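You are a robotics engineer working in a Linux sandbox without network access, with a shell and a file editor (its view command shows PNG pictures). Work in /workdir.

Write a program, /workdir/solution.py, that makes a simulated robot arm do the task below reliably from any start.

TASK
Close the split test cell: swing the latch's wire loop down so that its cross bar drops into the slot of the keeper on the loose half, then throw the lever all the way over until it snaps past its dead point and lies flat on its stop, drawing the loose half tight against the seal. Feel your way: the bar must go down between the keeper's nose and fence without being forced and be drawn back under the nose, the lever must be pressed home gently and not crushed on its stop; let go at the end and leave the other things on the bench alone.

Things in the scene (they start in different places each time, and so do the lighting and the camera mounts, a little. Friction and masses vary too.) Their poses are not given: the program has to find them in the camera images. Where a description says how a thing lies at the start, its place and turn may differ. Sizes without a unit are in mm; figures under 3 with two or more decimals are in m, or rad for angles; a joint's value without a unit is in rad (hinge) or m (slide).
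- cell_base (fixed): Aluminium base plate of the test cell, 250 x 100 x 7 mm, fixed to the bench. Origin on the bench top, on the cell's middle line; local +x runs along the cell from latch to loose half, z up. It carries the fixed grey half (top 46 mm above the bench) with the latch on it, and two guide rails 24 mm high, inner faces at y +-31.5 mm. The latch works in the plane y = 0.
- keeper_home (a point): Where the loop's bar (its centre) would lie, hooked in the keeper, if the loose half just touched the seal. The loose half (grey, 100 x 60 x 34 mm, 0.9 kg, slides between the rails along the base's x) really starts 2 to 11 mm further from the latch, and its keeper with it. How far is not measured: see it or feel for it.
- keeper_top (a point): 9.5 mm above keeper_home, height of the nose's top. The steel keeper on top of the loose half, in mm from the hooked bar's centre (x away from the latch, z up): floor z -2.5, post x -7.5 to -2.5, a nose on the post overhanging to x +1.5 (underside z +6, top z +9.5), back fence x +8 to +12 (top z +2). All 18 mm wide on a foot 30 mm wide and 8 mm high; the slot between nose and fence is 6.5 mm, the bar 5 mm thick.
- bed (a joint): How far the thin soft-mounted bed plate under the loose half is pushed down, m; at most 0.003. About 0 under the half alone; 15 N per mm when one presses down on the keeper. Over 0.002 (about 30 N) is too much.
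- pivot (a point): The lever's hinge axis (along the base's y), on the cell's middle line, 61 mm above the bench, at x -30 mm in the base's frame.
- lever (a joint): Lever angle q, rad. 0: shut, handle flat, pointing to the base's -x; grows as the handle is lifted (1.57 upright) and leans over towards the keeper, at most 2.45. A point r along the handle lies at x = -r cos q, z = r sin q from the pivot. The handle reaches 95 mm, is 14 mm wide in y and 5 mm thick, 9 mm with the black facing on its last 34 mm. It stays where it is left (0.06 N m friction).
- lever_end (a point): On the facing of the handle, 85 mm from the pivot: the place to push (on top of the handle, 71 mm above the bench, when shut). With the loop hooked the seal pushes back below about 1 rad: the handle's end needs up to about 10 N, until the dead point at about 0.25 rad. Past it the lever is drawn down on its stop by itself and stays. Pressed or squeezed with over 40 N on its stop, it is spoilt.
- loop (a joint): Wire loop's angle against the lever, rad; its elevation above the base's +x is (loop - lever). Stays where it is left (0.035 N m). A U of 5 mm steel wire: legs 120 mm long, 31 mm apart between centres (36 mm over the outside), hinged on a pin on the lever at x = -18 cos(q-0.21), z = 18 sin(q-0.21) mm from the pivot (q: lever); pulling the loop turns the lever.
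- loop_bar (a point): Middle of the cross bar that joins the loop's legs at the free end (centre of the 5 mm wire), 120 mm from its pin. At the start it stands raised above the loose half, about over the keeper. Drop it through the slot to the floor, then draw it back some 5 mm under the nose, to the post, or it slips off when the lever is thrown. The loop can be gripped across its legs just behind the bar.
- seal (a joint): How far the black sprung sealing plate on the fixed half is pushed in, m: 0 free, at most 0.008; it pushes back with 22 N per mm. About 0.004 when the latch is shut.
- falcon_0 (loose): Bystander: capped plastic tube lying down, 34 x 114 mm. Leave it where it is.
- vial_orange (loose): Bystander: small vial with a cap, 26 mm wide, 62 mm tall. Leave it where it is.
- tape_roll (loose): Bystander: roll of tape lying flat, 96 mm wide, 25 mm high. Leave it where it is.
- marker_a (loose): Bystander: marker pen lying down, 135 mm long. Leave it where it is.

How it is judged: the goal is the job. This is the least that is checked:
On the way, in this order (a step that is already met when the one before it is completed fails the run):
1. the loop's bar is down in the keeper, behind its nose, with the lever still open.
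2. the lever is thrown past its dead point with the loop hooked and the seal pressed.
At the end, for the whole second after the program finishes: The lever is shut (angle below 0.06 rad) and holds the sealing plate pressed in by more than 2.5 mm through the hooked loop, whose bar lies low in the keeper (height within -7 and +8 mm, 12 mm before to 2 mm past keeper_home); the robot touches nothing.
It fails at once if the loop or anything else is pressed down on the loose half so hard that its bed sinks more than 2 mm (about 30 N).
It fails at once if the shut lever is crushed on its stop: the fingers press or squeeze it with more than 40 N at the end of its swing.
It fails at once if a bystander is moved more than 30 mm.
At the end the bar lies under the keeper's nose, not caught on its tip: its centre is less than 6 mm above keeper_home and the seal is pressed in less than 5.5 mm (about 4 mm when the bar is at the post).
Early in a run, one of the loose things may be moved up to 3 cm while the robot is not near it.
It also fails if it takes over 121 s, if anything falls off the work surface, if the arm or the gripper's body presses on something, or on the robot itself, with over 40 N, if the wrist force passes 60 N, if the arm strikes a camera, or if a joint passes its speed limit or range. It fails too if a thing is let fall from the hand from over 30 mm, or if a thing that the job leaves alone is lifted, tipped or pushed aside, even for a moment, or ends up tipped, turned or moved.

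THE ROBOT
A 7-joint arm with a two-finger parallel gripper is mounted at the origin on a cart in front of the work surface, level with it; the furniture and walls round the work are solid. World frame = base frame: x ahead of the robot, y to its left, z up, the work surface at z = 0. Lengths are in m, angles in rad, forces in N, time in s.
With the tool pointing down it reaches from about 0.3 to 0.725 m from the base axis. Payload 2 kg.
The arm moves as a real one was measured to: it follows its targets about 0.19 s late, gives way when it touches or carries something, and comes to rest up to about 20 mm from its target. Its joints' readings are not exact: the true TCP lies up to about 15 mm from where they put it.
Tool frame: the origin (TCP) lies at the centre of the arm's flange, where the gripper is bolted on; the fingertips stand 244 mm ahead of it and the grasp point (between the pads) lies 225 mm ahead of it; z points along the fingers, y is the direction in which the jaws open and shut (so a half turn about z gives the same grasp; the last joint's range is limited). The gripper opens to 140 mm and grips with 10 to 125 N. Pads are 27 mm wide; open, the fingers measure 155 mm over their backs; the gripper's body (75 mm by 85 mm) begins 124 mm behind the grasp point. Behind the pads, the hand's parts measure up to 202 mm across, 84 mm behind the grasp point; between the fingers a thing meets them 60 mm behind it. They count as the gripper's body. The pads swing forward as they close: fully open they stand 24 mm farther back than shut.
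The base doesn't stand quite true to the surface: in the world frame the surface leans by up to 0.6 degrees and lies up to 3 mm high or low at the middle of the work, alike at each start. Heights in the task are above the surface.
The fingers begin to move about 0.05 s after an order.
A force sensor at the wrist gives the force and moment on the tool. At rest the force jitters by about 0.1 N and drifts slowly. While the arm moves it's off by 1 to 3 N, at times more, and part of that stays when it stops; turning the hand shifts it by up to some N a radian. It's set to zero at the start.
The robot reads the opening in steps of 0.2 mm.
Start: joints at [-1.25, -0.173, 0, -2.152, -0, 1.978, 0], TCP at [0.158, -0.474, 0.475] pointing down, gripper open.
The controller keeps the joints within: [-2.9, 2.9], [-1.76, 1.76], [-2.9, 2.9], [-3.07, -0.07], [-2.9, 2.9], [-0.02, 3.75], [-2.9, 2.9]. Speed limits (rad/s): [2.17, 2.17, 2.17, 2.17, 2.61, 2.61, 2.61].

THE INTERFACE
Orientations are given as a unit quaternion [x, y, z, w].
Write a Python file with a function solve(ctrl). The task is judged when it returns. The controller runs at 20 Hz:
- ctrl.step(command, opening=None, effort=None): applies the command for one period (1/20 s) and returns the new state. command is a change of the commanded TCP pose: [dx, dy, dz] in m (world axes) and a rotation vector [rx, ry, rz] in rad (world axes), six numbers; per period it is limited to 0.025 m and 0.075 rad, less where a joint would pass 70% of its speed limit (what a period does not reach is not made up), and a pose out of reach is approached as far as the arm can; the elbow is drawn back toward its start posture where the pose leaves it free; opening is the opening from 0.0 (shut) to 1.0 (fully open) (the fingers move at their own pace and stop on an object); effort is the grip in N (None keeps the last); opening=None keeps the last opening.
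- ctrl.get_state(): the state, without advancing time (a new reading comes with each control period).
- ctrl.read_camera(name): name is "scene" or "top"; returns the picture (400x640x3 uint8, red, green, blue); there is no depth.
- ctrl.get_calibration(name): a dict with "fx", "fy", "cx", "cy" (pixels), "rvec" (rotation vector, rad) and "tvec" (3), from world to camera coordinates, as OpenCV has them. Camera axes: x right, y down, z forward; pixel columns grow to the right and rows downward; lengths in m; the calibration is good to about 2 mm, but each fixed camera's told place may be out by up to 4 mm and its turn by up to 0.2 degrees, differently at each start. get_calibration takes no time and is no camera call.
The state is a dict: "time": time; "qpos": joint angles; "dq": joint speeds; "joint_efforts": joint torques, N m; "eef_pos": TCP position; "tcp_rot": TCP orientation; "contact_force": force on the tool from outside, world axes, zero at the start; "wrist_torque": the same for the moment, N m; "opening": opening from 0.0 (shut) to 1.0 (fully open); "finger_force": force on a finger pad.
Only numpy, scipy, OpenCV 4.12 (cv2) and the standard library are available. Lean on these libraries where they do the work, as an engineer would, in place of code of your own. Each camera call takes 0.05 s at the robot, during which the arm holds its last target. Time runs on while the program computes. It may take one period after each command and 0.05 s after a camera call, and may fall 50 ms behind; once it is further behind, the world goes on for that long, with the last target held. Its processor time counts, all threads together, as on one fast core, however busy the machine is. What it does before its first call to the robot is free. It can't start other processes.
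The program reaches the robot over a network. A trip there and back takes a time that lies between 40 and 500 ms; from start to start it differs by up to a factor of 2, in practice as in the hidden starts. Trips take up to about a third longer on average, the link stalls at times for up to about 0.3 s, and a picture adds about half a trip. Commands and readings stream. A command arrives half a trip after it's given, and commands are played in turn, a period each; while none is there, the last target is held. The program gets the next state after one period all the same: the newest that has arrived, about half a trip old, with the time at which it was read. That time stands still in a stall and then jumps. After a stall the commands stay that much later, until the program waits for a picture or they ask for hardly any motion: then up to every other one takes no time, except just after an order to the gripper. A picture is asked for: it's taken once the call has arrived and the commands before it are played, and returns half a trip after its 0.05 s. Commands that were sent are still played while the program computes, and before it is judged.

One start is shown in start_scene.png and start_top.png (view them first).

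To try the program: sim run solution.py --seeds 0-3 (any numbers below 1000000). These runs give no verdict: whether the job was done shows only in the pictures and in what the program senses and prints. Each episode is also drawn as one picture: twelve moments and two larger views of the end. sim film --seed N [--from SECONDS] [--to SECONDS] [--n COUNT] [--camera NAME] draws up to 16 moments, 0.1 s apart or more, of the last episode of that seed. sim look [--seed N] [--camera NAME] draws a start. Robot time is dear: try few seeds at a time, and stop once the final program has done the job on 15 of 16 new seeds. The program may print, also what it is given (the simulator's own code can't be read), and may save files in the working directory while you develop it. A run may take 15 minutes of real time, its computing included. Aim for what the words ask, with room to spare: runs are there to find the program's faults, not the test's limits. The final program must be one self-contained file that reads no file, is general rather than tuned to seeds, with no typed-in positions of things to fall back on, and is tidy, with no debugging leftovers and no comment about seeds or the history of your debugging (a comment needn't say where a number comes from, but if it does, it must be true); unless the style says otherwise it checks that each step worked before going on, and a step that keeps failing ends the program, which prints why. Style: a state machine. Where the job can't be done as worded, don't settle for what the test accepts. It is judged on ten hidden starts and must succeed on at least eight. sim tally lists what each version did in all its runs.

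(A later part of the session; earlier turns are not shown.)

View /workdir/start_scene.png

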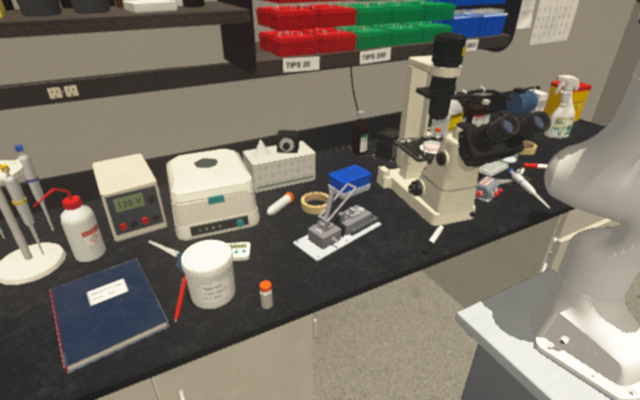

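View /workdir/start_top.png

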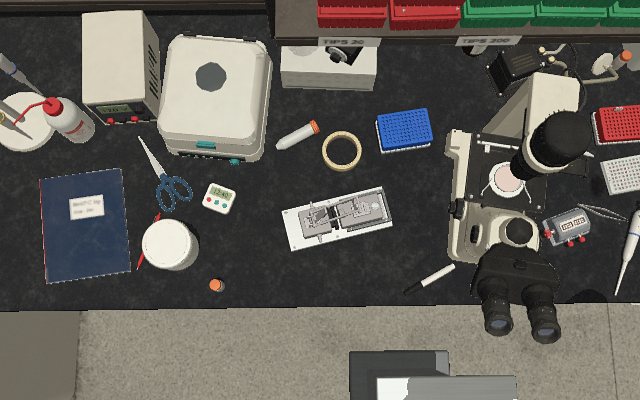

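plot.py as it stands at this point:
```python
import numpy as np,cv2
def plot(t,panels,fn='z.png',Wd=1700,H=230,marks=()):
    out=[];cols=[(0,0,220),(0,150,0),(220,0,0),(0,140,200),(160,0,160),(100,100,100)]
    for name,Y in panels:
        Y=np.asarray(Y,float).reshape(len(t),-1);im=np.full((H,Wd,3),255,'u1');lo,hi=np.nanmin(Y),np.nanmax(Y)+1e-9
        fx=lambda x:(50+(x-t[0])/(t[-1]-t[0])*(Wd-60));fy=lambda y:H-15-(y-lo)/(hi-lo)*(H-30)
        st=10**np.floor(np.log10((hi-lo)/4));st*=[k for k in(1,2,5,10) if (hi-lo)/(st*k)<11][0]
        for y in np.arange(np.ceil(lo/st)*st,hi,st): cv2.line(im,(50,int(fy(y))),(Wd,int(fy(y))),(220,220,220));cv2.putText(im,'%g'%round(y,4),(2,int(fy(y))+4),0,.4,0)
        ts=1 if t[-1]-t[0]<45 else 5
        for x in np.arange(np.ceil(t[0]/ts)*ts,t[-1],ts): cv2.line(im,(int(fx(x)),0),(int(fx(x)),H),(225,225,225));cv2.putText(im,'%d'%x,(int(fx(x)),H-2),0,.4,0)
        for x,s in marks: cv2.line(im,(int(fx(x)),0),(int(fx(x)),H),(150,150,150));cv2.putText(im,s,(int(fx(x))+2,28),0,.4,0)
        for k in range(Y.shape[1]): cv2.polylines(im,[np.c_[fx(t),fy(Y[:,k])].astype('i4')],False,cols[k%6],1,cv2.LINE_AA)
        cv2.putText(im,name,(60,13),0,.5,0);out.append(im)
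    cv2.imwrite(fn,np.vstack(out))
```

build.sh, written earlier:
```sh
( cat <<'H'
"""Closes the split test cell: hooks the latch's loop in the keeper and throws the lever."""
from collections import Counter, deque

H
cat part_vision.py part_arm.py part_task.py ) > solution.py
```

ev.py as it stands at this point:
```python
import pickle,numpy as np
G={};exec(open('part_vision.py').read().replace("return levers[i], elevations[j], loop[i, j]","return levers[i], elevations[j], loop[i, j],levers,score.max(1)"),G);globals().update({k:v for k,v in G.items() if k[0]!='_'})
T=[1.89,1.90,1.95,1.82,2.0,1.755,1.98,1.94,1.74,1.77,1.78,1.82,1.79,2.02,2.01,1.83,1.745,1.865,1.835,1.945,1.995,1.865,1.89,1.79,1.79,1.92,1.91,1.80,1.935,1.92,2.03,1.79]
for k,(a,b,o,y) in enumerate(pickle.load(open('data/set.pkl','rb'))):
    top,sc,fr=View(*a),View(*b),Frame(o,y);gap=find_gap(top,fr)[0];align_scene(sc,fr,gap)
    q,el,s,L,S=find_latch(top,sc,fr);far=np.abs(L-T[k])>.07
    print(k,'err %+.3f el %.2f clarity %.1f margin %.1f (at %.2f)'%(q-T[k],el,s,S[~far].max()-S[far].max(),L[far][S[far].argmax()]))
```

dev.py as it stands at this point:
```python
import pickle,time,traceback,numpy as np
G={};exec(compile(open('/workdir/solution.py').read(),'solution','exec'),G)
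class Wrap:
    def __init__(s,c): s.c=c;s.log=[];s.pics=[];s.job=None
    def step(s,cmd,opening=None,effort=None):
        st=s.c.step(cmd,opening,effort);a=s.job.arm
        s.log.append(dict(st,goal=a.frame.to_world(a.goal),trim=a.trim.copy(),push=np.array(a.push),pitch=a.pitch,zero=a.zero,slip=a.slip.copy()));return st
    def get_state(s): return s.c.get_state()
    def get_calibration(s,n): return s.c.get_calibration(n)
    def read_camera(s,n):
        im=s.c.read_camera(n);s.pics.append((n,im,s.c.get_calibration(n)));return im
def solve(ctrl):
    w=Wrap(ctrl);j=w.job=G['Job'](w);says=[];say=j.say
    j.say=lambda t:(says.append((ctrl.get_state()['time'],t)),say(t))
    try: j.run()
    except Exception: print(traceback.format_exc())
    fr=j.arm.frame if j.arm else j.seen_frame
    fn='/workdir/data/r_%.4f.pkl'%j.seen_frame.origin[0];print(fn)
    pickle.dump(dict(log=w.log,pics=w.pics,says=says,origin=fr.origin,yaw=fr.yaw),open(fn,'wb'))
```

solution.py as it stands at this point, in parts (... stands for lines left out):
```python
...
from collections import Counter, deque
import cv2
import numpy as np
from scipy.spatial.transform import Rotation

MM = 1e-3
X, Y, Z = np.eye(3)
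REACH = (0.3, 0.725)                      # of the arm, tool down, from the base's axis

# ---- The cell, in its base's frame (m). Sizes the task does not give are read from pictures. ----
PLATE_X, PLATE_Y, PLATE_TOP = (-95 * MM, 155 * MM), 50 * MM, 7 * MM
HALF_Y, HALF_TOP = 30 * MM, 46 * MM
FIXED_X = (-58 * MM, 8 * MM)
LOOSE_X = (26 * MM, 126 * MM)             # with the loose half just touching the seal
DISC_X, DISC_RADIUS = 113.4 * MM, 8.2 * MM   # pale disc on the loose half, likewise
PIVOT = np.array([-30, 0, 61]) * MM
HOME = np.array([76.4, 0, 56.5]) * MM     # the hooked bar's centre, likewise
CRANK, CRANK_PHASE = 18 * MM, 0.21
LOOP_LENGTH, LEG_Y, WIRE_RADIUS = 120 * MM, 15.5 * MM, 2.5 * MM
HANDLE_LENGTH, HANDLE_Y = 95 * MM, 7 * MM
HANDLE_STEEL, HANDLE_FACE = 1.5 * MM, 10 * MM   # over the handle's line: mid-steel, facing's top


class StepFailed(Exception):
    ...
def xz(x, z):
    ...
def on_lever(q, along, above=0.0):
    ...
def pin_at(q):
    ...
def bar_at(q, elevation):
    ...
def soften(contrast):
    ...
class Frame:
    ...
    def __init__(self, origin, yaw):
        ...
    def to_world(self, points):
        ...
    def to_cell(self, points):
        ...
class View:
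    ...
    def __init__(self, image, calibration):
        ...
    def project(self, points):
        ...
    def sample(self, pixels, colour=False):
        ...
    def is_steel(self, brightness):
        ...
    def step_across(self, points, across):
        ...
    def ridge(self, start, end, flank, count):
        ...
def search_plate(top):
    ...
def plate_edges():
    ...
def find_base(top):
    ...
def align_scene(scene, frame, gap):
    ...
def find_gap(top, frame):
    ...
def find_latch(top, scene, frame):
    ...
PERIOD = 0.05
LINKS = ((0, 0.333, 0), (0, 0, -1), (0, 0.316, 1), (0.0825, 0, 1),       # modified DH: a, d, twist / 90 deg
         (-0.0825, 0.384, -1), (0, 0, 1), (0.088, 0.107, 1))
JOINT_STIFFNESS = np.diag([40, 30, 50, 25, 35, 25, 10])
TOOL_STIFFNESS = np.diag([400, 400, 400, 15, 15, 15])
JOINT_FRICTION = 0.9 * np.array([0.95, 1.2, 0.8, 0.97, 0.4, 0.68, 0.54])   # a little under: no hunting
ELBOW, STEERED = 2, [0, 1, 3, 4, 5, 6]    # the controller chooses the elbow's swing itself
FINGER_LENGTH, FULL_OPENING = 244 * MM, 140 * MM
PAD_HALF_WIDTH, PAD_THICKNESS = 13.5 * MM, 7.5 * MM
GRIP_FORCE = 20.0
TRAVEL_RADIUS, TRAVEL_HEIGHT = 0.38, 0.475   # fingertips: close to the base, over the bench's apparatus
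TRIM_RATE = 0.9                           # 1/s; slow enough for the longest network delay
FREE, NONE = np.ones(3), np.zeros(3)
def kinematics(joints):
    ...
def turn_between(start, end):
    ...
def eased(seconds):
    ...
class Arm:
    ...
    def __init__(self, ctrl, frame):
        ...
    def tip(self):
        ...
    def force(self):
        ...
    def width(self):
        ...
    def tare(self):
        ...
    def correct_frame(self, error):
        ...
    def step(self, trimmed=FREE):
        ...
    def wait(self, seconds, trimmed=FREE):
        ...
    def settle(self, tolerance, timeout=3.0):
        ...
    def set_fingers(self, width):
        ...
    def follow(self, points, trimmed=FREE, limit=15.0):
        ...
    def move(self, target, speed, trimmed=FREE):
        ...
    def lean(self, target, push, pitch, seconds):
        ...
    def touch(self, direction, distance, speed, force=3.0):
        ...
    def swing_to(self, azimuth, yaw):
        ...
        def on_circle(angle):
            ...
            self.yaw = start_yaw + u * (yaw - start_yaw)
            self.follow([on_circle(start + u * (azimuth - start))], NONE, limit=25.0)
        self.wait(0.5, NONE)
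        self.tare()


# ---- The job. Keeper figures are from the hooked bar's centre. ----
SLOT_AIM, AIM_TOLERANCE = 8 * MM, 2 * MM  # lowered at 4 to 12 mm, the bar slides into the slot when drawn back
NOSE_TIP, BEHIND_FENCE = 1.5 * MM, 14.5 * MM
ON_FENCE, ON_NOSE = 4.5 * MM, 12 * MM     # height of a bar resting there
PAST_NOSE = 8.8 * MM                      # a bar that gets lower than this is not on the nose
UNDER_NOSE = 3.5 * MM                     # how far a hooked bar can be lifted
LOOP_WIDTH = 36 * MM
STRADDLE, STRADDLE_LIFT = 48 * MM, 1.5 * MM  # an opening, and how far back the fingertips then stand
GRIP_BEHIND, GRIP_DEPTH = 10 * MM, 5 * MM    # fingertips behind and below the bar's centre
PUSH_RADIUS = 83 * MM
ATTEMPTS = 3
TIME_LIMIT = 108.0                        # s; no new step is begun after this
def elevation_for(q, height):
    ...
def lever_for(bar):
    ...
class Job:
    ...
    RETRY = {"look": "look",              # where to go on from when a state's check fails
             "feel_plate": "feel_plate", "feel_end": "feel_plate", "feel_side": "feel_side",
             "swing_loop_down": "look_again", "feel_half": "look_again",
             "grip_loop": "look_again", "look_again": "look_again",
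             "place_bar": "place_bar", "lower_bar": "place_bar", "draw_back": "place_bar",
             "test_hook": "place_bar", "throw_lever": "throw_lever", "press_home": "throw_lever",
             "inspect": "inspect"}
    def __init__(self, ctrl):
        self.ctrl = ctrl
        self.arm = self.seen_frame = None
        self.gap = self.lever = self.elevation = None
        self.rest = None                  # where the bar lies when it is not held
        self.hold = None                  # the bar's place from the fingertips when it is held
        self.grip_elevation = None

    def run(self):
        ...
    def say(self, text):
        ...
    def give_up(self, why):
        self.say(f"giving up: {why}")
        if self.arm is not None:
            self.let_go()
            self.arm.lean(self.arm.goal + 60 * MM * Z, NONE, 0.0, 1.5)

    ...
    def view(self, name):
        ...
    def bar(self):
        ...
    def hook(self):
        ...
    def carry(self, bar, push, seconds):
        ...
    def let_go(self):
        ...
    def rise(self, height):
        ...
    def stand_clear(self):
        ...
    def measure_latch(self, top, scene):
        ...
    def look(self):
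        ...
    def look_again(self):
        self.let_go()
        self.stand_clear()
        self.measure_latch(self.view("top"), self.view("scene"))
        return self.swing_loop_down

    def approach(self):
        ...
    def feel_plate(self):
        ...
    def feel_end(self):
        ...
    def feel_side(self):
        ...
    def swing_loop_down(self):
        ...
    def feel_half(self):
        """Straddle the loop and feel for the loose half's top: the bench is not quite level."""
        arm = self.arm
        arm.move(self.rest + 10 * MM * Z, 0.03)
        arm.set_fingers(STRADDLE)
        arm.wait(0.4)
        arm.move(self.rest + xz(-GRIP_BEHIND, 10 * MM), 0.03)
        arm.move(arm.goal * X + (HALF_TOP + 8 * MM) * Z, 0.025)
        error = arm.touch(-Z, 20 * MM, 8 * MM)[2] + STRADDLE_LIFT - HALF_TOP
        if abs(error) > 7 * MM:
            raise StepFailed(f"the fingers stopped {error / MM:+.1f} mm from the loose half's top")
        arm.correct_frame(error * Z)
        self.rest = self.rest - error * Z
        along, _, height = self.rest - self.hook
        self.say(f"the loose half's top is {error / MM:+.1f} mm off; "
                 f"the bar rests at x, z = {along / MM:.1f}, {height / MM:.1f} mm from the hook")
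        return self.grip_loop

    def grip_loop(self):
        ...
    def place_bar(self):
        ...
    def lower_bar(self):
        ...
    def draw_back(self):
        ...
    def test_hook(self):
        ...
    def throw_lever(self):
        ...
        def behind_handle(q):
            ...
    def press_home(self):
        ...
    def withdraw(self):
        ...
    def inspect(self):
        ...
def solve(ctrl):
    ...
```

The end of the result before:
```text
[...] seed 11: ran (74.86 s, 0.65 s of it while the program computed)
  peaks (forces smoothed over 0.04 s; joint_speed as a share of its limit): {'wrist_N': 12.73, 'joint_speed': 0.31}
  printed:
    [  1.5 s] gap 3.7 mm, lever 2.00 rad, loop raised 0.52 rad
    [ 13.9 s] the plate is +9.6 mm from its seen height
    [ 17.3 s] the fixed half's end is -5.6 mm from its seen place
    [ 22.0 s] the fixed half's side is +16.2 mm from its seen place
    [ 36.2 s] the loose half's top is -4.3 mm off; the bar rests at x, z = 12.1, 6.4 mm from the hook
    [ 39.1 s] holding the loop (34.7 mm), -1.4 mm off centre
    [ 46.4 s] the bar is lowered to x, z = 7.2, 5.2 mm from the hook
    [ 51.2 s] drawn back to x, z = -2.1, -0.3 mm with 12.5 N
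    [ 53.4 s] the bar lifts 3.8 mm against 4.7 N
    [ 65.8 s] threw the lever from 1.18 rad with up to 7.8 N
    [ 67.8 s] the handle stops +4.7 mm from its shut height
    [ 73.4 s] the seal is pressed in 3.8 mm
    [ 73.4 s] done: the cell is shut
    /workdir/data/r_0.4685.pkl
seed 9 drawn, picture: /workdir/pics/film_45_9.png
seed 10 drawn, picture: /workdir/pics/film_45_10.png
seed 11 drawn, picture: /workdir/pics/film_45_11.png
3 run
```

```bash
cd /workdir; cat > post.py <<'E'
import pickle,glob,re,sys,numpy as np
from plot import *
from scipy.spatial.transform import Rotation as Ro
pan=[]
for f in sys.argv[1:]:
    d=pickle.load(open(f,'rb'));t1,s=[x for x in d['says'] if x[1].startswith('drawn')][-1];a=float(re.findall(r'-?\d+\.\d',s)[0])
    i=[k for k,l in enumerate(d['log']) if l['time']<=t1][-1];L=d['log'][i-70:i+1];g=lambda k:np.array([l[k] for l in L]);C=Ro.from_euler('z',d['yaw']).as_matrix()
    tip=(g('eef_pos')+Ro.from_quat(g('tcp_rot')).apply([0,0,.244]))@C*1e3;F=(g('contact_force')-g('zero'))@C
    pan.append((f,np.c_[tip[:,0]-tip[-1,0]+a,F[:,0],tip[:,2]-tip[-1,2]]))
plot(np.arange(71)*.05,pan,Wd=900,H=260)
E
python3 post.py data/r_0.4626.pkl data/fm9_0.5091.pkl data/r_0.4908.pkl data/r_0.4804.pkl data/r_0.4685.pkl
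```

View /workdir/z.png

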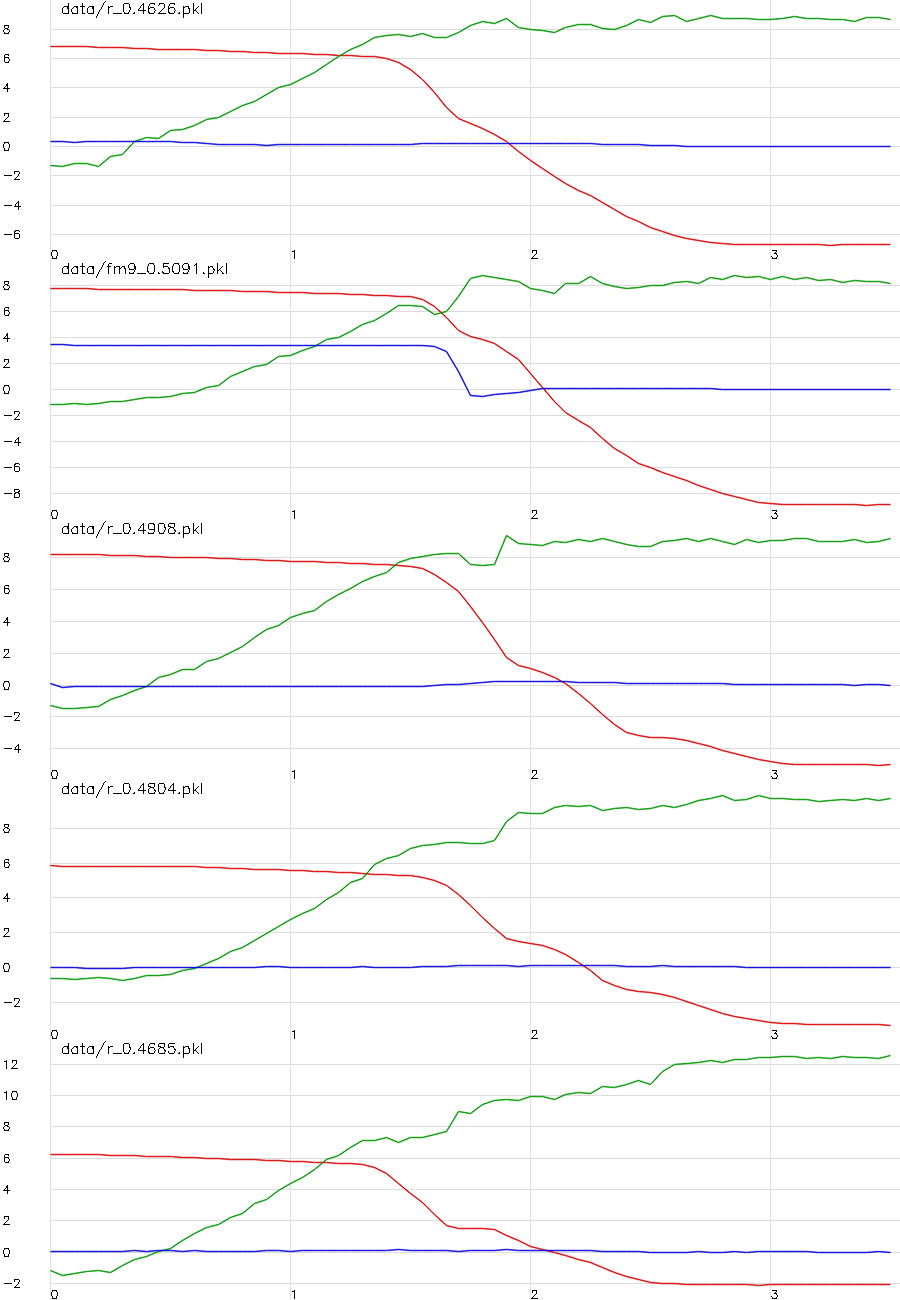

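```bash
cd /workdir; python3 - <<'E'
def rep(a,b):
    global s
    assert s.count(a)==1,a
    s=s.replace(a,b)
s=open('part_vision.py').read()
rep("[76.4, 0, 56.5]","[78.2, 0, 56.5]")
rep("Sizes the task does not give are read from pictures.","Sizes the task does not give were seen or felt.")
open('part_vision.py','w').write(s)
s=open('part_task.py').read()
rep("SLOT_AIM, AIM_TOLERANCE = 8 * MM","SLOT_AIM, AIM_TOLERANCE = 7 * MM")
rep("        self.grip_elevation = None\n","        self.grip_elevation = None\n        self.keeper_level = 0.0           # felt height of the keeper's end over the lever's end\n")
rep("        self.rest = self.rest - error * Z\n","        self.keeper_level += error\n        self.rest = self.rest - error * Z\n")
rep("        self.let_go()\n        return self.throw_lever","        self.let_go()\n        arm.correct_frame(-self.keeper_level * Z)\n        return self.throw_lever")
rep("the loose half's top: the bench is not quite level.","the loose half's top, the height to work from here.")
open('part_task.py','w').write(s)
E
sh build.sh; cat solution.py; awk 'length>110' solution.py
```

```text
"""Closes the split test cell: hooks the latch's loop in the keeper and throws the lever."""
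from collections import Counter, deque

import cv2
import numpy as np
from scipy.spatial.transform import Rotation

MM = 1e-3
X, Y, Z = np.eye(3)
REACH = (0.3, 0.725)                      # of the arm, tool down, from the base's axis

# ---- The cell, in its base's frame (m). Sizes the task does not give were seen or felt. ----
PLATE_X, PLATE_Y, PLATE_TOP = (-95 * MM, 155 * MM), 50 * MM, 7 * MM
HALF_Y, HALF_TOP = 30 * MM, 46 * MM
FIXED_X = (-58 * MM, 8 * MM)
LOOSE_X = (26 * MM, 126 * MM)             # with the loose half just touching the seal
DISC_X, DISC_RADIUS = 113.4 * MM, 8.2 * MM   # pale disc on the loose half, likewise
PIVOT = np.array([-30, 0, 61]) * MM
HOME = np.array([78.2, 0, 56.5]) * MM     # the hooked bar's centre, likewise
CRANK, CRANK_PHASE = 18 * MM, 0.21
LOOP_LENGTH, LEG_Y, WIRE_RADIUS = 120 * MM, 15.5 * MM, 2.5 * MM
HANDLE_LENGTH, HANDLE_Y = 95 * MM, 7 * MM
HANDLE_STEEL, HANDLE_FACE = 1.5 * MM, 10 * MM   # over the handle's line: mid-steel, facing's top


class StepFailed(Exception):
    """A step's check did not pass; the message says why."""


def xz(x, z):
    return np.multiply.outer(x, X) + np.multiply.outer(z, Z)


def on_lever(q, along, above=0.0):
    return PIVOT + xz(above * np.sin(q) - along * np.cos(q), along * np.sin(q) + above * np.cos(q))


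def pin_at(q):
    return on_lever(q - CRANK_PHASE, CRANK)


def bar_at(q, elevation):
    return pin_at(q) + LOOP_LENGTH * xz(np.cos(elevation), np.sin(elevation))


def soften(contrast):
    """Keeps a few strong pixels from outvoting many faint ones."""
    return np.sign(contrast) * np.sqrt(np.abs(contrast))


class Frame:
    """The cell's base frame in the world."""

    def __init__(self, origin, yaw):
        self.origin, self.yaw = np.array(origin, float), yaw
        self.rot = Rotation.from_euler("z", yaw).as_matrix()

    def to_world(self, points):
        return points @ self.rot.T + self.origin

    def to_cell(self, points):
        return (points - self.origin) @ self.rot


class View:
    """A picture with its calibration."""

    def __init__(self, image, calibration):
        self.image = image.astype(np.float32)
        self.grey = self.image.mean(axis=2)
        self.dark = np.percentile(self.grey, 20)
        self.rot = cv2.Rodrigues(np.asarray(calibration["rvec"], float))[0]
        self.tvec = np.asarray(calibration["tvec"], float)
        self.focal = np.array([calibration["fx"], calibration["fy"]])
        self.centre = np.array([calibration["cx"], calibration["cy"]])

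    def project(self, points):
        local = points @ self.rot.T + self.tvec
        return local[..., :2] / local[..., 2:] * self.focal + self.centre

    def sample(self, pixels, colour=False):
        grid = pixels.reshape(-1, pixels.shape[-2], 2).astype(np.float32)
        values = cv2.remap(self.image if colour else self.grey, grid, None, cv2.INTER_LINEAR)
        return values.reshape(pixels.shape[:-1] + ((3,) if colour else ()))

    def is_steel(self, brightness):
        """0 for anything as dark as the bench, rising to 1."""
        return np.clip((brightness - self.dark) / 30, 0, 1)

    def step_across(self, points, across):
        """How much darker the picture gets across the given world points."""
        return self.sample(self.project(points - across)) - self.sample(self.project(points + across))

    def ridge(self, start, end, flank, count):
        """How well steel segments (world end points) stand out from both flanks, `flank` pixels away."""
        a, b = self.project(start)[..., None, :], self.project(end)[..., None, :]
        line = a + (b - a) * np.linspace(0, 1, count)[:, None]
        side = flank * (b - a)[..., ::-1] * [1, -1] / np.linalg.norm(b - a, axis=-1, keepdims=True)
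        middle = self.sample(line, colour=True)
        left, right = (middle - self.sample(line + s * side, colour=True) for s in (1, -1))
        steel = self.is_steel(middle.min(axis=-1))
        return (steel * np.maximum((left * right).mean(axis=-1), 0) ** 0.25).mean(axis=-1)


def search_plate(top):
    """Rough base frame: match the plate's bright rim and bare end, the black seal and the dark bench."""
    cell, size = 3 * MM, 105
    x, y = np.meshgrid(np.arange(0.1, 0.9, cell), np.arange(-0.8, 0.8, cell))
    bench = top.sample(top.project(np.dstack([x, y, np.full_like(x, PLATE_TOP)])))
    in_reach = (np.hypot(x, y) > REACH[0]) & (np.hypot(x, y) < REACH[1])
    u, v = np.meshgrid(*[(np.arange(size) - size // 2) * cell] * 2)
    outside = np.maximum(np.abs(u) - np.ptp(PLATE_X) / 2, np.abs(v) - PLATE_Y)
    along = u + np.mean(PLATE_X)
    seal = (along > FIXED_X[1]) & (along < LOOSE_X[0]) & (np.abs(v) < HALF_Y - 8 * MM)
    bare = (np.abs(v) > PLATE_Y - 9 * MM) | (along < FIXED_X[0] - 8 * MM)
    bright, dark = (outside < 0) & bare, (outside > 0) & (outside < 9 * MM) | seal
    pattern = np.float32(bright / bright.sum() - dark / dark.sum())
    best = (0,)
    for degrees in range(-180, 180, 3):
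        turn = cv2.getRotationMatrix2D((size // 2, size // 2), -degrees, 1)
        match = cv2.filter2D(bench, -1, cv2.warpAffine(pattern, turn, (size, size))) * in_reach
        at = np.argmax(match)
        best = max(best, (match.flat[at], x.flat[at], y.flat[at], np.radians(degrees)))
    if best[0] < 50:
        raise StepFailed("no base plate in the top picture")
    middle = Frame([best[1], best[2], 0], best[3])
    return Frame(middle.to_world(-np.mean(PLATE_X) * X), middle.yaw)


def plate_edges():
    """Points and outward normals of the plate's two long edges and its bare end."""
    (x0, x1), y, z, inset = PLATE_X, PLATE_Y, PLATE_TOP, 6 * MM
    return [(np.linspace([x0 + inset, y, z], [x1 - inset, y, z], 100), Y),
            (np.linspace([x0 + inset, -y, z], [x1 - inset, -y, z], 100), -Y),
            (np.linspace([x0, inset - y, z], [x0, y - inset, z], 40), -X)]


def find_base(top):
    """Base frame, fitted to the plate's edges."""
    frame = search_plate(top)
    reach = np.linspace(-6 * MM, 6 * MM, 49)
    for _ in range(3):
        fits = []
        for points, normal in plate_edges():
            across = frame.to_world(points[:, None] + reach[:, None] * normal)
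            weight = np.maximum(top.step_across(across, frame.rot @ normal * 0.5 * MM), 0) ** 2 + 1e-6
            fits.append((points[:, 0], weight @ reach / weight.sum(axis=1)))
        left, right = (np.polyfit(x, out, 1) for x, out in fits[:2])
        turn, shift = (left - right) / 2
        frame = Frame(frame.to_world(np.array([-np.median(fits[2][1]), shift, 0])), frame.yaw + turn)
    return frame


def align_scene(scene, frame, gap):
    """Take out the two cameras' disagreement by shifting the scene view onto the cell's edges."""
    x0, loose = PLATE_X[0], np.add(LOOSE_X, gap)
    edges = [plate_edges()[2],
             (np.linspace([x0, PLATE_Y, PLATE_TOP], [x0 + 20 * MM, PLATE_Y, PLATE_TOP], 20), Y),
             (np.linspace([FIXED_X[0], -HALF_Y, HALF_TOP], [FIXED_X[0], HALF_Y, HALF_TOP], 20), -X),
             (np.linspace([FIXED_X[1], -HALF_Y, HALF_TOP], [FIXED_X[1], HALF_Y, HALF_TOP], 20), X)]
    edges += [(np.linspace([a, s * HALF_Y, HALF_TOP], [b, s * HALF_Y, HALF_TOP], 20), s * Y)
              for a, b in (FIXED_X, loose) for s in (1, -1)]
    shifts = np.mgrid[-7:7.1:0.25, -7:7.1:0.25].reshape(2, -1).T[:, None]
    score = 0
    for points, normal in edges:
        inner, outer = (scene.project(frame.to_world(points + s * normal * 3 * MM)) for s in (-1, 1))
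        score = score + soften(scene.sample(inner + shifts) - scene.sample(outer + shifts)).sum(axis=1)
    scene.centre = scene.centre + shifts[np.argmax(score), 0]


def find_gap(top, frame):
    """How far the loose half stands from the seal, from the rim of its pale disc."""
    gaps = np.arange(-8, 15, 0.1) * MM
    angles = np.linspace(0, 2 * np.pi, 48, endpoint=False)
    outward = np.c_[np.cos(angles), np.sin(angles), 0 * angles]
    rim = xz(DISC_X + gaps, HALF_TOP + MM)[:, None] + DISC_RADIUS * outward
    inside, outside = (top.sample(top.project(frame.to_world(rim + s * 1.5 * MM * outward)), colour=True)
                       for s in (-1, 1))
    brighter = (inside - outside).mean(axis=-1, keepdims=True)
    contrast = np.concatenate([brighter, 1.5 * (inside - outside - brighter)], axis=-1)   # and in hue
    score = np.linalg.norm(soften(contrast).mean(axis=1), axis=-1)
    return gaps[np.argmax(score)], score.max()


def find_latch(top, scene, frame):
    """The lever's angle and the loop's elevation that fit both pictures best, and how clear the loop is."""
    world = frame.to_world
    levers, elevations = np.arange(1.0, 2.46, 0.0125), np.arange(-0.2, 1.25, 0.02)

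    # From above the handle's end is bright, between its grey underside and its black facing.
    across = np.outer(np.linspace(-0.7, 0.7, 5), HANDLE_Y * Y)
    under, end, facing = (top.sample(top.project(world(on_lever(levers, HANDLE_LENGTH, above)[:, None] + across)))
                          for above in HANDLE_STEEL + np.array([-5, 0, 5]) * MM)
    end_on = (top.is_steel(under) * soften(np.clip(end - np.maximum(under, facing), 0, 60))).mean(axis=1)
    root, tip = (world(on_lever(levers, along, HANDLE_STEEL)) for along in (55 * MM, HANDLE_LENGTH))
    handle = end_on + scene.ridge(root, tip, 3.2, 16)

    q, elevation = np.meshgrid(levers, elevations, indexing="ij")
    pin, bar, side = pin_at(q), bar_at(q, elevation), LEG_Y * Y
    wires = ((pin - side, bar - side, 24), (pin + side, bar + side, 24),
             (bar - side, bar + side, 8), (pin - side, pin + side, 8))
    loop = np.mean([view.ridge(world(a), world(b), 2.2, count)
                    for view in (top, scene) for a, b, count in wires], axis=0)
    score = 2 * loop + handle[:, None]
    i, j = np.unravel_index(np.argmax(score), score.shape)
    return levers[i], elevations[j], loop[i, j]


# ---- The arm: Panda kinematics, and an impedance and joint friction that match its logged torques. ----
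PERIOD = 0.05
LINKS = ((0, 0.333, 0), (0, 0, -1), (0, 0.316, 1), (0.0825, 0, 1),       # modified DH: a, d, twist / 90 deg
         (-0.0825, 0.384, -1), (0, 0, 1), (0.088, 0.107, 1))
JOINT_STIFFNESS = np.diag([40, 30, 50, 25, 35, 25, 10])
TOOL_STIFFNESS = np.diag([400, 400, 400, 15, 15, 15])
JOINT_FRICTION = 0.9 * np.array([0.95, 1.2, 0.8, 0.97, 0.4, 0.68, 0.54])   # a little under: no hunting
ELBOW, STEERED = 2, [0, 1, 3, 4, 5, 6]    # the controller chooses the elbow's swing itself
FINGER_LENGTH, FULL_OPENING = 244 * MM, 140 * MM
PAD_HALF_WIDTH, PAD_THICKNESS = 13.5 * MM, 7.5 * MM
GRIP_FORCE = 20.0
TRAVEL_RADIUS, TRAVEL_HEIGHT = 0.38, 0.475   # fingertips: close to the base, over the bench's apparatus
TRIM_RATE = 0.9                           # 1/s; slow enough for the longest network delay
FREE, NONE = np.ones(3), np.zeros(3)


def kinematics(joints):
    """Flange position, rotation matrix and Jacobian."""
    pose, axes, origins = np.eye(4), [], []
    for (a, d, twist), angle in zip(LINKS, joints):
        ct, st, c, s = 1 - abs(twist), twist, np.cos(angle), np.sin(angle)
        pose = pose @ np.array([[c, -s, 0, a], [s * ct, c * ct, -st, -st * d],
                                [s * st, c * st, ct, ct * d], [0, 0, 0, 1]])
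        axes.append(pose[:3, 2])
        origins.append(pose[:3, 3])
    linear = np.cross(axes, pose[:3, 3] - np.array(origins))
    return pose[:3, 3], pose[:3, :3], np.hstack([linear, axes]).T


def turn_between(start, end):
    return Rotation.from_matrix(end @ start.T).as_rotvec()


def eased(seconds):
    """Progress from 0 to 1, a value per period, starting and ending gently."""
    u = np.linspace(0, 1, max(round(seconds / PERIOD), 1) + 1)[1:]
    return u * u * (3 - 2 * u)


class Arm:
    """Steers the shut fingertips in the cell's frame, making up for the soft, sticky joints."""

    def __init__(self, ctrl, frame):
        self.ctrl, self.frame = ctrl, frame
        self.state = ctrl.get_state()
        self.joints = np.array(self.state["qpos"], float)
        self.sent_position, self.sent_rot, _ = kinematics(self.joints)
        self.slip = np.zeros(7)           # which way each joint last moved, -1 to 1
        self.goal = self.tip
        self.yaw = np.arctan2(self.sent_rot[1, 0], self.sent_rot[0, 0])
        self.pitch = 0.0                  # about the cell's y
        self.push = np.zeros(3)           # force to exert on top of holding the goal
        self.trim = np.zeros(3)           # learnt correction of the goal
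        self.opening = None
        self.goals = deque([self.goal] * 20, maxlen=20)
        self.forces = deque([self.state["contact_force"]], maxlen=8)
        self.zero = np.zeros(3)

    @property
    def tip(self):
        reach = Rotation.from_quat(self.state["tcp_rot"]).apply(FINGER_LENGTH * Z)
        return self.frame.to_cell(self.state["eef_pos"] + reach)

    @property
    def force(self):
        return (np.mean(list(self.forces)[-2:], axis=0) - self.zero) @ self.frame.rot

    @property
    def width(self):
        return self.state["opening"] * FULL_OPENING

    def tare(self):
        self.zero = np.mean(self.forces, axis=0)

    def correct_frame(self, error):
        """Move the cell's frame by a felt error, without moving the arm."""
        self.frame = Frame(self.frame.to_world(error), self.frame.yaw)
        self.goal = self.goal - error
        self.goals = deque((goal - error for goal in self.goals), maxlen=self.goals.maxlen)

    def step(self, trimmed=FREE):
        """One period towards the goal; position errors are trimmed out along the `trimmed` axes."""
        self.goals.append(self.goal)
        errors = (np.array(self.goals)[:-4] - self.tip) * trimmed
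        error = errors[np.argmin(np.linalg.norm(errors, axis=1))]     # off the path, however late
        self.trim = self.trim + TRIM_RATE * PERIOD * np.clip(error, -4 * MM, 4 * MM)

        rot = (Rotation.from_rotvec(self.pitch * self.frame.rot[:, 1])
               * Rotation.from_euler("xz", [np.pi, self.yaw])).as_matrix()
        reach = FINGER_LENGTH * rot[:, 2]
        flange = self.frame.to_world(self.goal + self.trim) - reach
        joints = self.joints.copy()
        joints[ELBOW] += 0.3 * (self.state["qpos"][ELBOW] - joints[ELBOW])
        for _ in range(2):
            position, now, jacobian = kinematics(joints)
            joints[STEERED] += np.linalg.solve(jacobian[:, STEERED],
                                               np.r_[flange - position, turn_between(now, rot)])
        self.slip = np.clip(self.slip + np.clip((joints - self.joints) / 4e-4, -0.5, 0.5), -1, 1)
        self.joints = joints

        push = self.frame.rot @ self.push
        torque = JOINT_FRICTION * self.slip + jacobian.T @ np.r_[push, np.cross(reach, push)]
        stiffness = JOINT_STIFFNESS + jacobian.T @ TOOL_STIFFNESS @ jacobian
        position, rot, _ = kinematics(joints + np.linalg.solve(stiffness, torque))
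        move, turn = position - self.sent_position, turn_between(self.sent_rot, rot)
< truncated lines 314-416 >
...ain",
             "grip_loop": "look_again", "look_again": "look_again",
             "place_bar": "place_bar", "lower_bar": "place_bar", "draw_back": "place_bar",
             "test_hook": "place_bar", "throw_lever": "throw_lever", "press_home": "throw_lever",
             "inspect": "inspect"}

    def __init__(self, ctrl):
        self.ctrl = ctrl
        self.arm = self.seen_frame = None
        self.gap = self.lever = self.elevation = None
        self.rest = None                  # where the bar lies when it is not held
        self.hold = None                  # the bar's place from the fingertips when it is held
        self.grip_elevation = None
        self.keeper_level = 0.0           # felt height of the keeper's end over the lever's end

    def run(self):
        state, failures = self.look, Counter()
        while state is not None:
            name = state.__name__
            if self.ctrl.get_state()["time"] > TIME_LIMIT:
                return self.give_up(f"out of time before {name}")
            try:
                state = state()
            except StepFailed as failure:
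                failures[name] += 1
                self.say(f"{name} failed: {failure}")
                if failures[name] >= ATTEMPTS or name not in self.RETRY:
                    return self.give_up(f"{name}: {failure}")
                state = getattr(self, self.RETRY[name])
        self.say("done: the cell is shut")

    def say(self, text):
        print(f"[{self.ctrl.get_state()['time']:5.1f} s] {text}")

    def give_up(self, why):
        self.say(f"giving up: {why}")
        if self.arm is not None:
            self.let_go()
            self.arm.lean(self.arm.goal + 60 * MM * Z, NONE, 0.0, 1.5)

    # -- Helpers --

    def view(self, name):
        return View(self.ctrl.read_camera(name), self.ctrl.get_calibration(name))

    @property
    def bar(self):
        return self.arm.tip * [1, 0, 1] + self.hold

    @property
    def hook(self):
        return HOME + self.gap * X

    def carry(self, bar, push, seconds):
        """Bring the held bar towards a place, turning the hand with the loop."""
        pitch = self.grip_elevation - elevation_for(lever_for(bar), bar[2])
        self.arm.lean(bar - self.hold, push, pitch, seconds)

    def let_go(self):
        arm = self.arm
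        if self.hold is not None:
            arm.set_fingers(70 * MM)
            arm.wait(0.9, NONE)
            self.hold = None
        arm.lean(arm.tip, NONE, arm.pitch, 0.2)

    def rise(self, height):
        arm = self.arm
        arm.lean(arm.goal + 12 * MM * Z, NONE, 0.0, 0.4)
        arm.move(arm.goal * [1, 1, 0] + max(height, arm.goal[2]) * Z, 0.12)

    def stand_clear(self):
        """Take the arm out of both cameras' way."""
        self.rise(0.2)
        x, y, _ = self.seen_frame.origin
        self.arm.swing_to(np.arctan2(y, x) + 0.5, self.arm.yaw)

    def measure_latch(self, top, scene):
        self.gap, clarity = find_gap(top, self.seen_frame)
        if clarity < 2 or not -2 * MM < self.gap < 13.5 * MM:
            raise StepFailed("the loose half is not clear in the top picture")
        align_scene(scene, self.seen_frame, self.gap)
        self.lever, self.elevation, clarity = find_latch(top, scene, self.seen_frame)
        if clarity < 3:
            raise StepFailed("the loop is not clear in the pictures")
        self.say(f"gap {self.gap / MM:.1f} mm, lever {self.lever:.2f} rad, loop raised {self.elevation:.2f} rad")

    # -- States --

    def look(self):
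        top, scene = self.view("top"), self.view("scene")
        self.seen_frame = find_base(top)
        self.measure_latch(top, scene)
        return self.approach

    def look_again(self):
        self.let_go()
        self.stand_clear()
        self.measure_latch(self.view("top"), self.view("scene"))
        return self.swing_loop_down

    def approach(self):
        """Come over the plate's bare end, jaws across the cell, with the last joint far from its limits."""
        arm = self.arm = Arm(self.ctrl, self.seen_frame)
        over = xz(FIXED_X[0] - PAD_HALF_WIDTH - 17 * MM, 0.2)
        x, y, _ = self.seen_frame.to_world(over)
        azimuth = np.arctan2(y, x)
        arm.set_fingers(0.0)
        arm.swing_to(azimuth, azimuth + (self.seen_frame.yaw - azimuth + np.pi / 2) % np.pi - np.pi / 2)
        arm.move(over, 0.2, NONE)
        return self.feel_plate

    def feel_plate(self):
        """Cameras and joint readings disagree by millimetres, so feel for the plate's height."""
        arm = self.arm
        arm.move(arm.goal * [1, 0, 0] + (HALF_TOP + 20 * MM) * Z, 0.12)
        arm.settle(5 * MM)
        arm.tare()
        error = arm.touch(-Z, 85 * MM, 18 * MM)[2] - PLATE_TOP
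        if error > 25 * MM:
            arm.move(arm.goal + 15 * MM * Z, 0.04)
            arm.move(arm.goal - 15 * MM * X, 0.04)
            raise StepFailed("came down on the fixed half")
        arm.correct_frame(error * Z)
        self.say(f"the plate is {error / MM:+.1f} mm from its seen height")
        return self.feel_end

    def feel_end(self):
        """Feel for the fixed half's end face, which places the hand along the cell."""
        arm = self.arm
        stood = arm.tip[0]
        arm.move(arm.goal + 18 * MM * Z, 0.04)
        arm.wait(0.8)
        arm.tare()
        error = arm.touch(X, 50 * MM, 15 * MM, force=2.5)[0] + PAD_HALF_WIDTH - FIXED_X[0]
        arm.correct_frame(error * X)
        arm.move(arm.goal - 12 * MM * X, 0.03)
        self.say(f"the fixed half's end is {error / MM:+.1f} mm from its seen place")
        if stood - error + PAD_HALF_WIDTH < PLATE_X[0] + 3 * MM:
            raise StepFailed("the height was felt off the plate's end")
        return self.feel_side

    def feel_side(self):
        """Feel for the top of the fixed half's side, which places the hand across the cell."""
        arm = self.arm
        behind = xz(FIXED_X[0] - PAD_HALF_WIDTH - 12 * MM, HALF_TOP - 7 * MM)
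        beside = (HALF_Y + PAD_THICKNESS + 22 * MM) * Y
        arm.move(behind + arm.goal * Y, 0.05)
        arm.move(behind + beside, 0.06)
        arm.move(arm.goal + 22 * MM * X, 0.04)
        arm.settle(2.5 * MM)
        arm.tare()
        error = arm.touch(-Y, 50 * MM, 15 * MM, force=2.5)[1] - PAD_THICKNESS - HALF_Y
        arm.correct_frame(error * Y)
        arm.move(arm.goal + np.array([-12, 8, 0]) * MM, 0.04)
        self.say(f"the fixed half's side is {error / MM:+.1f} mm from its seen place")
        return self.swing_loop_down

    def swing_loop_down(self):
        """Push the bar down along its arc with the shut fingertips until they, or the bar, meet the keeper."""
        arm = self.arm
        start = bar_at(self.lever, self.elevation) + 18 * MM * Z
        height = max(start[2], PIVOT[2] + HANDLE_LENGTH + 22 * MM)
        arm.set_fingers(0.0)
        self.rise(height)
        arm.move(start * [1, 1, 0] + height * Z, 0.11)
        arm.move(start, 0.05)
        arm.settle(4 * MM)
        arm.tare()
        low = elevation_for(self.lever, HOME[2] + ON_NOSE + 6 * MM)
        if self.elevation > low:
            u = eased(0.8 + (self.elevation - low) * LOOP_LENGTH / 0.04)
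            above = WIRE_RADIUS + (18 * MM - WIRE_RADIUS) * (1 - u) ** 2
            arc = bar_at(self.lever, self.elevation + u * (low - self.elevation))
            arm.follow(arc + np.outer(above, Z), limit=8.0)
        height = arm.touch(-Z, 36 * MM, 8 * MM)[2] - WIRE_RADIUS
        if not -6 * MM < height - HOME[2] < ON_NOSE + 5 * MM:
            raise StepFailed(f"stopped {(height - HOME[2]) / MM:.1f} mm above the slot's floor")
        self.rest = bar_at(self.lever, elevation_for(self.lever, height))
        return self.feel_half

    def feel_half(self):
        """Straddle the loop and feel for the loose half's top, the height to work from here."""
        arm = self.arm
        arm.move(self.rest + 10 * MM * Z, 0.03)
        arm.set_fingers(STRADDLE)
        arm.wait(0.4)
        arm.move(self.rest + xz(-GRIP_BEHIND, 10 * MM), 0.03)
        arm.move(arm.goal * X + (HALF_TOP + 8 * MM) * Z, 0.025)
        error = arm.touch(-Z, 20 * MM, 8 * MM)[2] + STRADDLE_LIFT - HALF_TOP
        if abs(error) > 7 * MM:
            raise StepFailed(f"the fingers stopped {error / MM:+.1f} mm from the loose half's top")
        arm.correct_frame(error * Z)
        self.keeper_level += error
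        self.rest = self.rest - error * Z
        along, _, height = self.rest - self.hook
        self.say(f"the loose half's top is {error / MM:+.1f} mm off; "
                 f"the bar rests at x, z = {along / MM:.1f}, {height / MM:.1f} mm from the hook")
        return self.grip_loop

    def grip_loop(self):
        """Grip the legs just behind the bar; yielding to them centres the hand on the latch."""
        arm = self.arm
        arm.move(self.rest - xz(GRIP_BEHIND, GRIP_DEPTH), 0.02)
        arm.settle(np.array([3, 3, 1]) * MM)
        arm.tare()
        self.hold = self.rest - arm.tip * [1, 0, 1]
        self.grip_elevation = elevation_for(self.lever, self.rest[2])
        for width in np.maximum(STRADDLE - 2 * MM * np.arange(30), LOOP_WIDTH / 2):
            arm.set_fingers(width)
            arm.goal = arm.goal + np.clip(arm.force[1], -5, 5) * 2 * MM * PERIOD * Y
            arm.step(NONE)
        if abs(arm.width - LOOP_WIDTH) > 4 * MM:
            raise StepFailed(f"the fingers closed to {arm.width / MM:.1f} mm")
        self.say(f"holding the loop ({arm.width / MM:.1f} mm), {arm.tip[1] / MM:+.1f} mm off centre")
        arm.correct_frame(arm.tip[1] * Y)
        along, _, height = self.rest - self.hook
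        placed = abs(along - SLOT_AIM) < AIM_TOLERANCE and height < PAST_NOSE
        return self.draw_back if placed else self.place_bar

    def place_bar(self):
        """Lift the bar and turn the lever through the loop until the bar is over the slot."""
        arm = self.arm
        clear = (HOME[2] + ON_NOSE + 4 * MM) * Z
        self.carry(self.bar * X + clear, NONE, 1.0)
        arm.wait(0.4, NONE)
        target = self.hook[0] + SLOT_AIM
        way = np.sign(target - self.bar[0])
        self.carry(target * X + clear, 2 * way * X, 0.5)
        trail = deque([self.bar[0]] * 9, maxlen=9)
        while way * (target - 2 * trail[-1] + trail[0]) > 0.5 * MM and abs(arm.push[0]) < 14:
            arm.push = arm.push + 1.5 * way * PERIOD * X
            arm.step(NONE)
            trail.append(self.bar[0])     # its trend tells where the bar will be when an order arrives
        arm.push = NONE
        arm.wait(0.6, NONE)
        if abs(self.bar[0] - target) > 1.5 * AIM_TOLERANCE:
            raise StepFailed(f"the bar is {(self.bar[0] - target) / MM:+.1f} mm from its aim")
        return self.lower_bar

    def lower_bar(self):
        """Lower the bar past the nose's tip; if the nose is in the way, the arm gives."""
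        self.carry(xz(self.bar[0], HOME[2] + ON_FENCE + MM), NONE, 1.2)
        self.arm.wait(1.0, NONE)
        along, _, height = self.bar - self.hook
        self.say(f"the bar is lowered to x, z = {along / MM:.1f}, {height / MM:.1f} mm from the hook")
        if height > PAST_NOSE:
            self.gap += along - NOSE_TIP
            raise StepFailed("the bar came down on the nose")
        return self.draw_back

    def draw_back(self):
        """Press lightly and pull: the bar slides to the slot's floor and on under the nose to the post."""
        arm = self.arm
        start = self.bar
        self.carry(xz(start[0], HOME[2]), -4 * Z, 0.8)
        self.carry(self.hook - MM * X, xz(-13, -4), 3.0)
        arm.wait(1.0, NONE)
        along, _, height = self.bar - self.hook
        self.say(f"drawn back to x, z = {along / MM:.1f}, {height / MM:.1f} mm with {arm.force[0]:.1f} N")
        if height > ON_FENCE:
            raise StepFailed("the bar is not down in the slot")
        return self.test_hook

    def test_hook(self):
        """Lift lightly: the nose must stop the bar."""
        arm = self.arm
        low = self.bar
        self.carry(low + 8 * MM * Z, xz(-4, 2), 1.2)
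        arm.wait(1.0, NONE)
        lift, resisted = self.bar[2] - low[2], -arm.force[2]
        self.say(f"the bar lifts {lift / MM:.1f} mm against {resisted:.1f} N")
        if lift > UNDER_NOSE + 3 * MM:
            self.gap = low[0] - BEHIND_FENCE - HOME[0]
            raise StepFailed("the nose does not hold the bar")
        self.carry(low, xz(-8, -2), 0.8)
        arm.wait(0.5, NONE)
        self.carry(self.bar, xz(-2, 0), 0.5)
        arm.wait(0.4, NONE)
        self.lever = lever_for(self.bar)
        self.let_go()
        arm.correct_frame(-self.keeper_level * Z)
        return self.throw_lever

    def throw_lever(self):
        """Push the handle over along its arc with the edge of the shut fingertips."""
        arm = self.arm

        def behind_handle(q):
            return on_lever(q, PUSH_RADIUS, HANDLE_FACE) + PAD_HALF_WIDTH * X

        first, last = self.lever + 0.35, 0.1
        self.rise(behind_handle(first)[2])
        arm.set_fingers(0.0)
        arm.move(behind_handle(first), 0.07)
        arm.settle(np.array([4, 1.5, 4]) * MM)
        arm.tare()
        peak = 0.0
        for q in first + (last - first) * eased((first - last) * PUSH_RADIUS / 0.022):
            arm.follow([behind_handle(q)], Y, limit=22.0)
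            peak = max(peak, np.linalg.norm(arm.force))
        arm.wait(0.8, Y)
        self.say(f"threw the lever from {self.lever:.2f} rad with up to {peak:.1f} N")
        if peak < 3:
            raise StepFailed("the seal did not push back")
        return self.press_home

    def press_home(self):
        """Follow the handle down and press it lightly on its stop."""
        arm = self.arm
        error = arm.touch(-Z, 25 * MM, 6 * MM, force=4.0)[2] - PIVOT[2] - HANDLE_FACE
        self.say(f"the handle stops {error / MM:+.1f} mm from its shut height")
        if abs(error) > 5 * MM:
            raise StepFailed("the lever is not on its stop")
        return self.withdraw

    def withdraw(self):
        self.stand_clear()
        return self.inspect

    def inspect(self):
        """With the hand away, the loose half must stay drawn into the seal."""
        gap, _ = find_gap(self.view("top"), self.seen_frame)
        self.say(f"the seal is pressed in {-gap / MM:.1f} mm")
        if not -6.5 * MM < gap < -2 * MM:
            raise StepFailed("the loose half is not where a shut latch holds it")
        return None


def solve(ctrl):
    Job(ctrl).run()
    under, end, facing = (top.sample(top.project(world(on_lever(levers, HANDLE_LENGTH, above)[:, None] + across)))
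SLOT_AIM, AIM_TOLERANCE = 7 * MM, 2 * MM  # lowered at 4 to 12 mm, the bar slides into the slot when drawn back
        self.say(f"gap {self.gap / MM:.1f} mm, lever {self.lever:.2f} rad, loop raised {self.elevation:.2f} rad")
        """Push the bar down along its arc with the shut fingertips until they, or the bar, meet the keeper."""
```

```bash
cd /workdir; python3 - <<'E'
def rep(a,b):
    global s
    assert s.count(a)==1,a
    s=s.replace(a,b)
s=open('part_vision.py').read()
rep('''    under, end, facing = (top.sample(top.project(world(on_lever(levers, HANDLE_LENGTH, above)[:, None] + across)))
                          for above in HANDLE_STEEL + np.array([-5, 0, 5]) * MM)
''','''    strips = (on_lever(levers, HANDLE_LENGTH, HANDLE_STEEL + up * MM)[:, None] + across for up in (-5, 0, 5))
    under, end, facing = (top.sample(top.project(world(strip))) for strip in strips)
''')
open('part_vision.py','w').write(s)
s=open('part_arm.py').read()
rep("Panda kinematics, and an impedance and joint friction that match its logged torques.","Panda kinematics; stiffness and friction roughly match its measured torques.")
rep("FREE, NONE = np.ones(3), np.zeros(3)","FREE, NONE = np.ones(3), np.zeros(3)      # all axes; no axis, or no push")
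open('part_arm.py','w').write(s)
s=open('part_task.py').read()
rep("# lowered at 4 to 12 mm, the bar slides into the slot when drawn back","# from 4 to 12 mm the bar slides into the slot when drawn back")
rep('''self.say(f"gap {self.gap / MM:.1f} mm, lever {self.lever:.2f} rad, loop raised {self.elevation:.2f} rad")''','''self.say(f"gap {self.gap / MM:.1f} mm, lever {self.lever:.2f} rad, loop {self.elevation:.2f} rad up")''')
rep("Push the bar down along its arc with the shut fingertips until they, or the bar, meet the keeper.","Push the bar down its arc with the shut fingertips until they, or the bar, meet the keeper.")
rep("arm.touch(-Z, 20 * MM, 8 * MM)","arm.touch(-Z, 26 * MM, 8 * MM)")
rep("abs(error) > 7 * MM","abs(error) > 9 * MM")
rep("-6 * MM < height - HOME[2]","-8 * MM < height - HOME[2]")
open('part_task.py','w').write(s)
E
sh build.sh; awk 'length>110' solution.py
sed "s/^    try: j.run()/    gl=j.grip_loop;n=[0]\n    def grip_loop():\n        r=gl();n[0]+=1\n        if n[0]==1: raise G['StepFailed']('injected')\n        return r\n    j.grip_loop=grip_loop\n    try: j.run()/; s/r_%.4f/fg_%.4f/" dev.py > dev_g.py; sim run dev_g.py --seeds 12
```

```text
seed 12: ran (99.22 s, 0.74 s of it while the program computed)
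  peaks (forces smoothed over 0.04 s; joint_speed as a share of its limit): {'wrist_N': 10.05, 'joint_speed': 0.35}
  printed:
    [  1.9 s] gap 6.0 mm, lever 2.00 rad, loop 0.60 rad up
    [ 14.6 s] the plate is +11.3 mm from its seen height
    [ 18.8 s] the fixed half's end is +2.7 mm from its seen place
    [ 24.4 s] the fixed half's side is +11.5 mm from its seen place
    [ 39.1 s] the loose half's top is -3.9 mm off; the bar rests at x, z = 8.1, 6.3 mm from the hook
    [ 42.1 s] holding the loop (34.4 mm), -0.5 mm off centre
    [ 42.1 s] grip_loop failed: injected
    [ 50.1 s] gap 6.0 mm, lever 2.01 rad, loop -0.14 rad up
    [ 65.6 s] the loose half's top is +0.1 mm off; the bar rests at x, z = 8.9, 6.1 mm from the hook
    [ 68.8 s] holding the loop (34.4 mm), -0.2 mm off centre
    [ 73.6 s] drawn back to x, z = -2.6, -0.3 mm with 8.5 N
    [ 75.8 s] the bar lifts 3.5 mm against 4.6 N
    [ 88.6 s] threw the lever from 1.30 rad with up to 7.4 N
    [ 91.6 s] the handle stops +0.3 mm from its shut height
    [ 97.6 s] the seal is pressed in 3.6 mm
    [ 97.6 s] done: the cell is shut
    /workdir/data/fg_0.5810.pkl
seed 12 drawn, picture: /workdir/pics/film_46_12.png
1 run
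```

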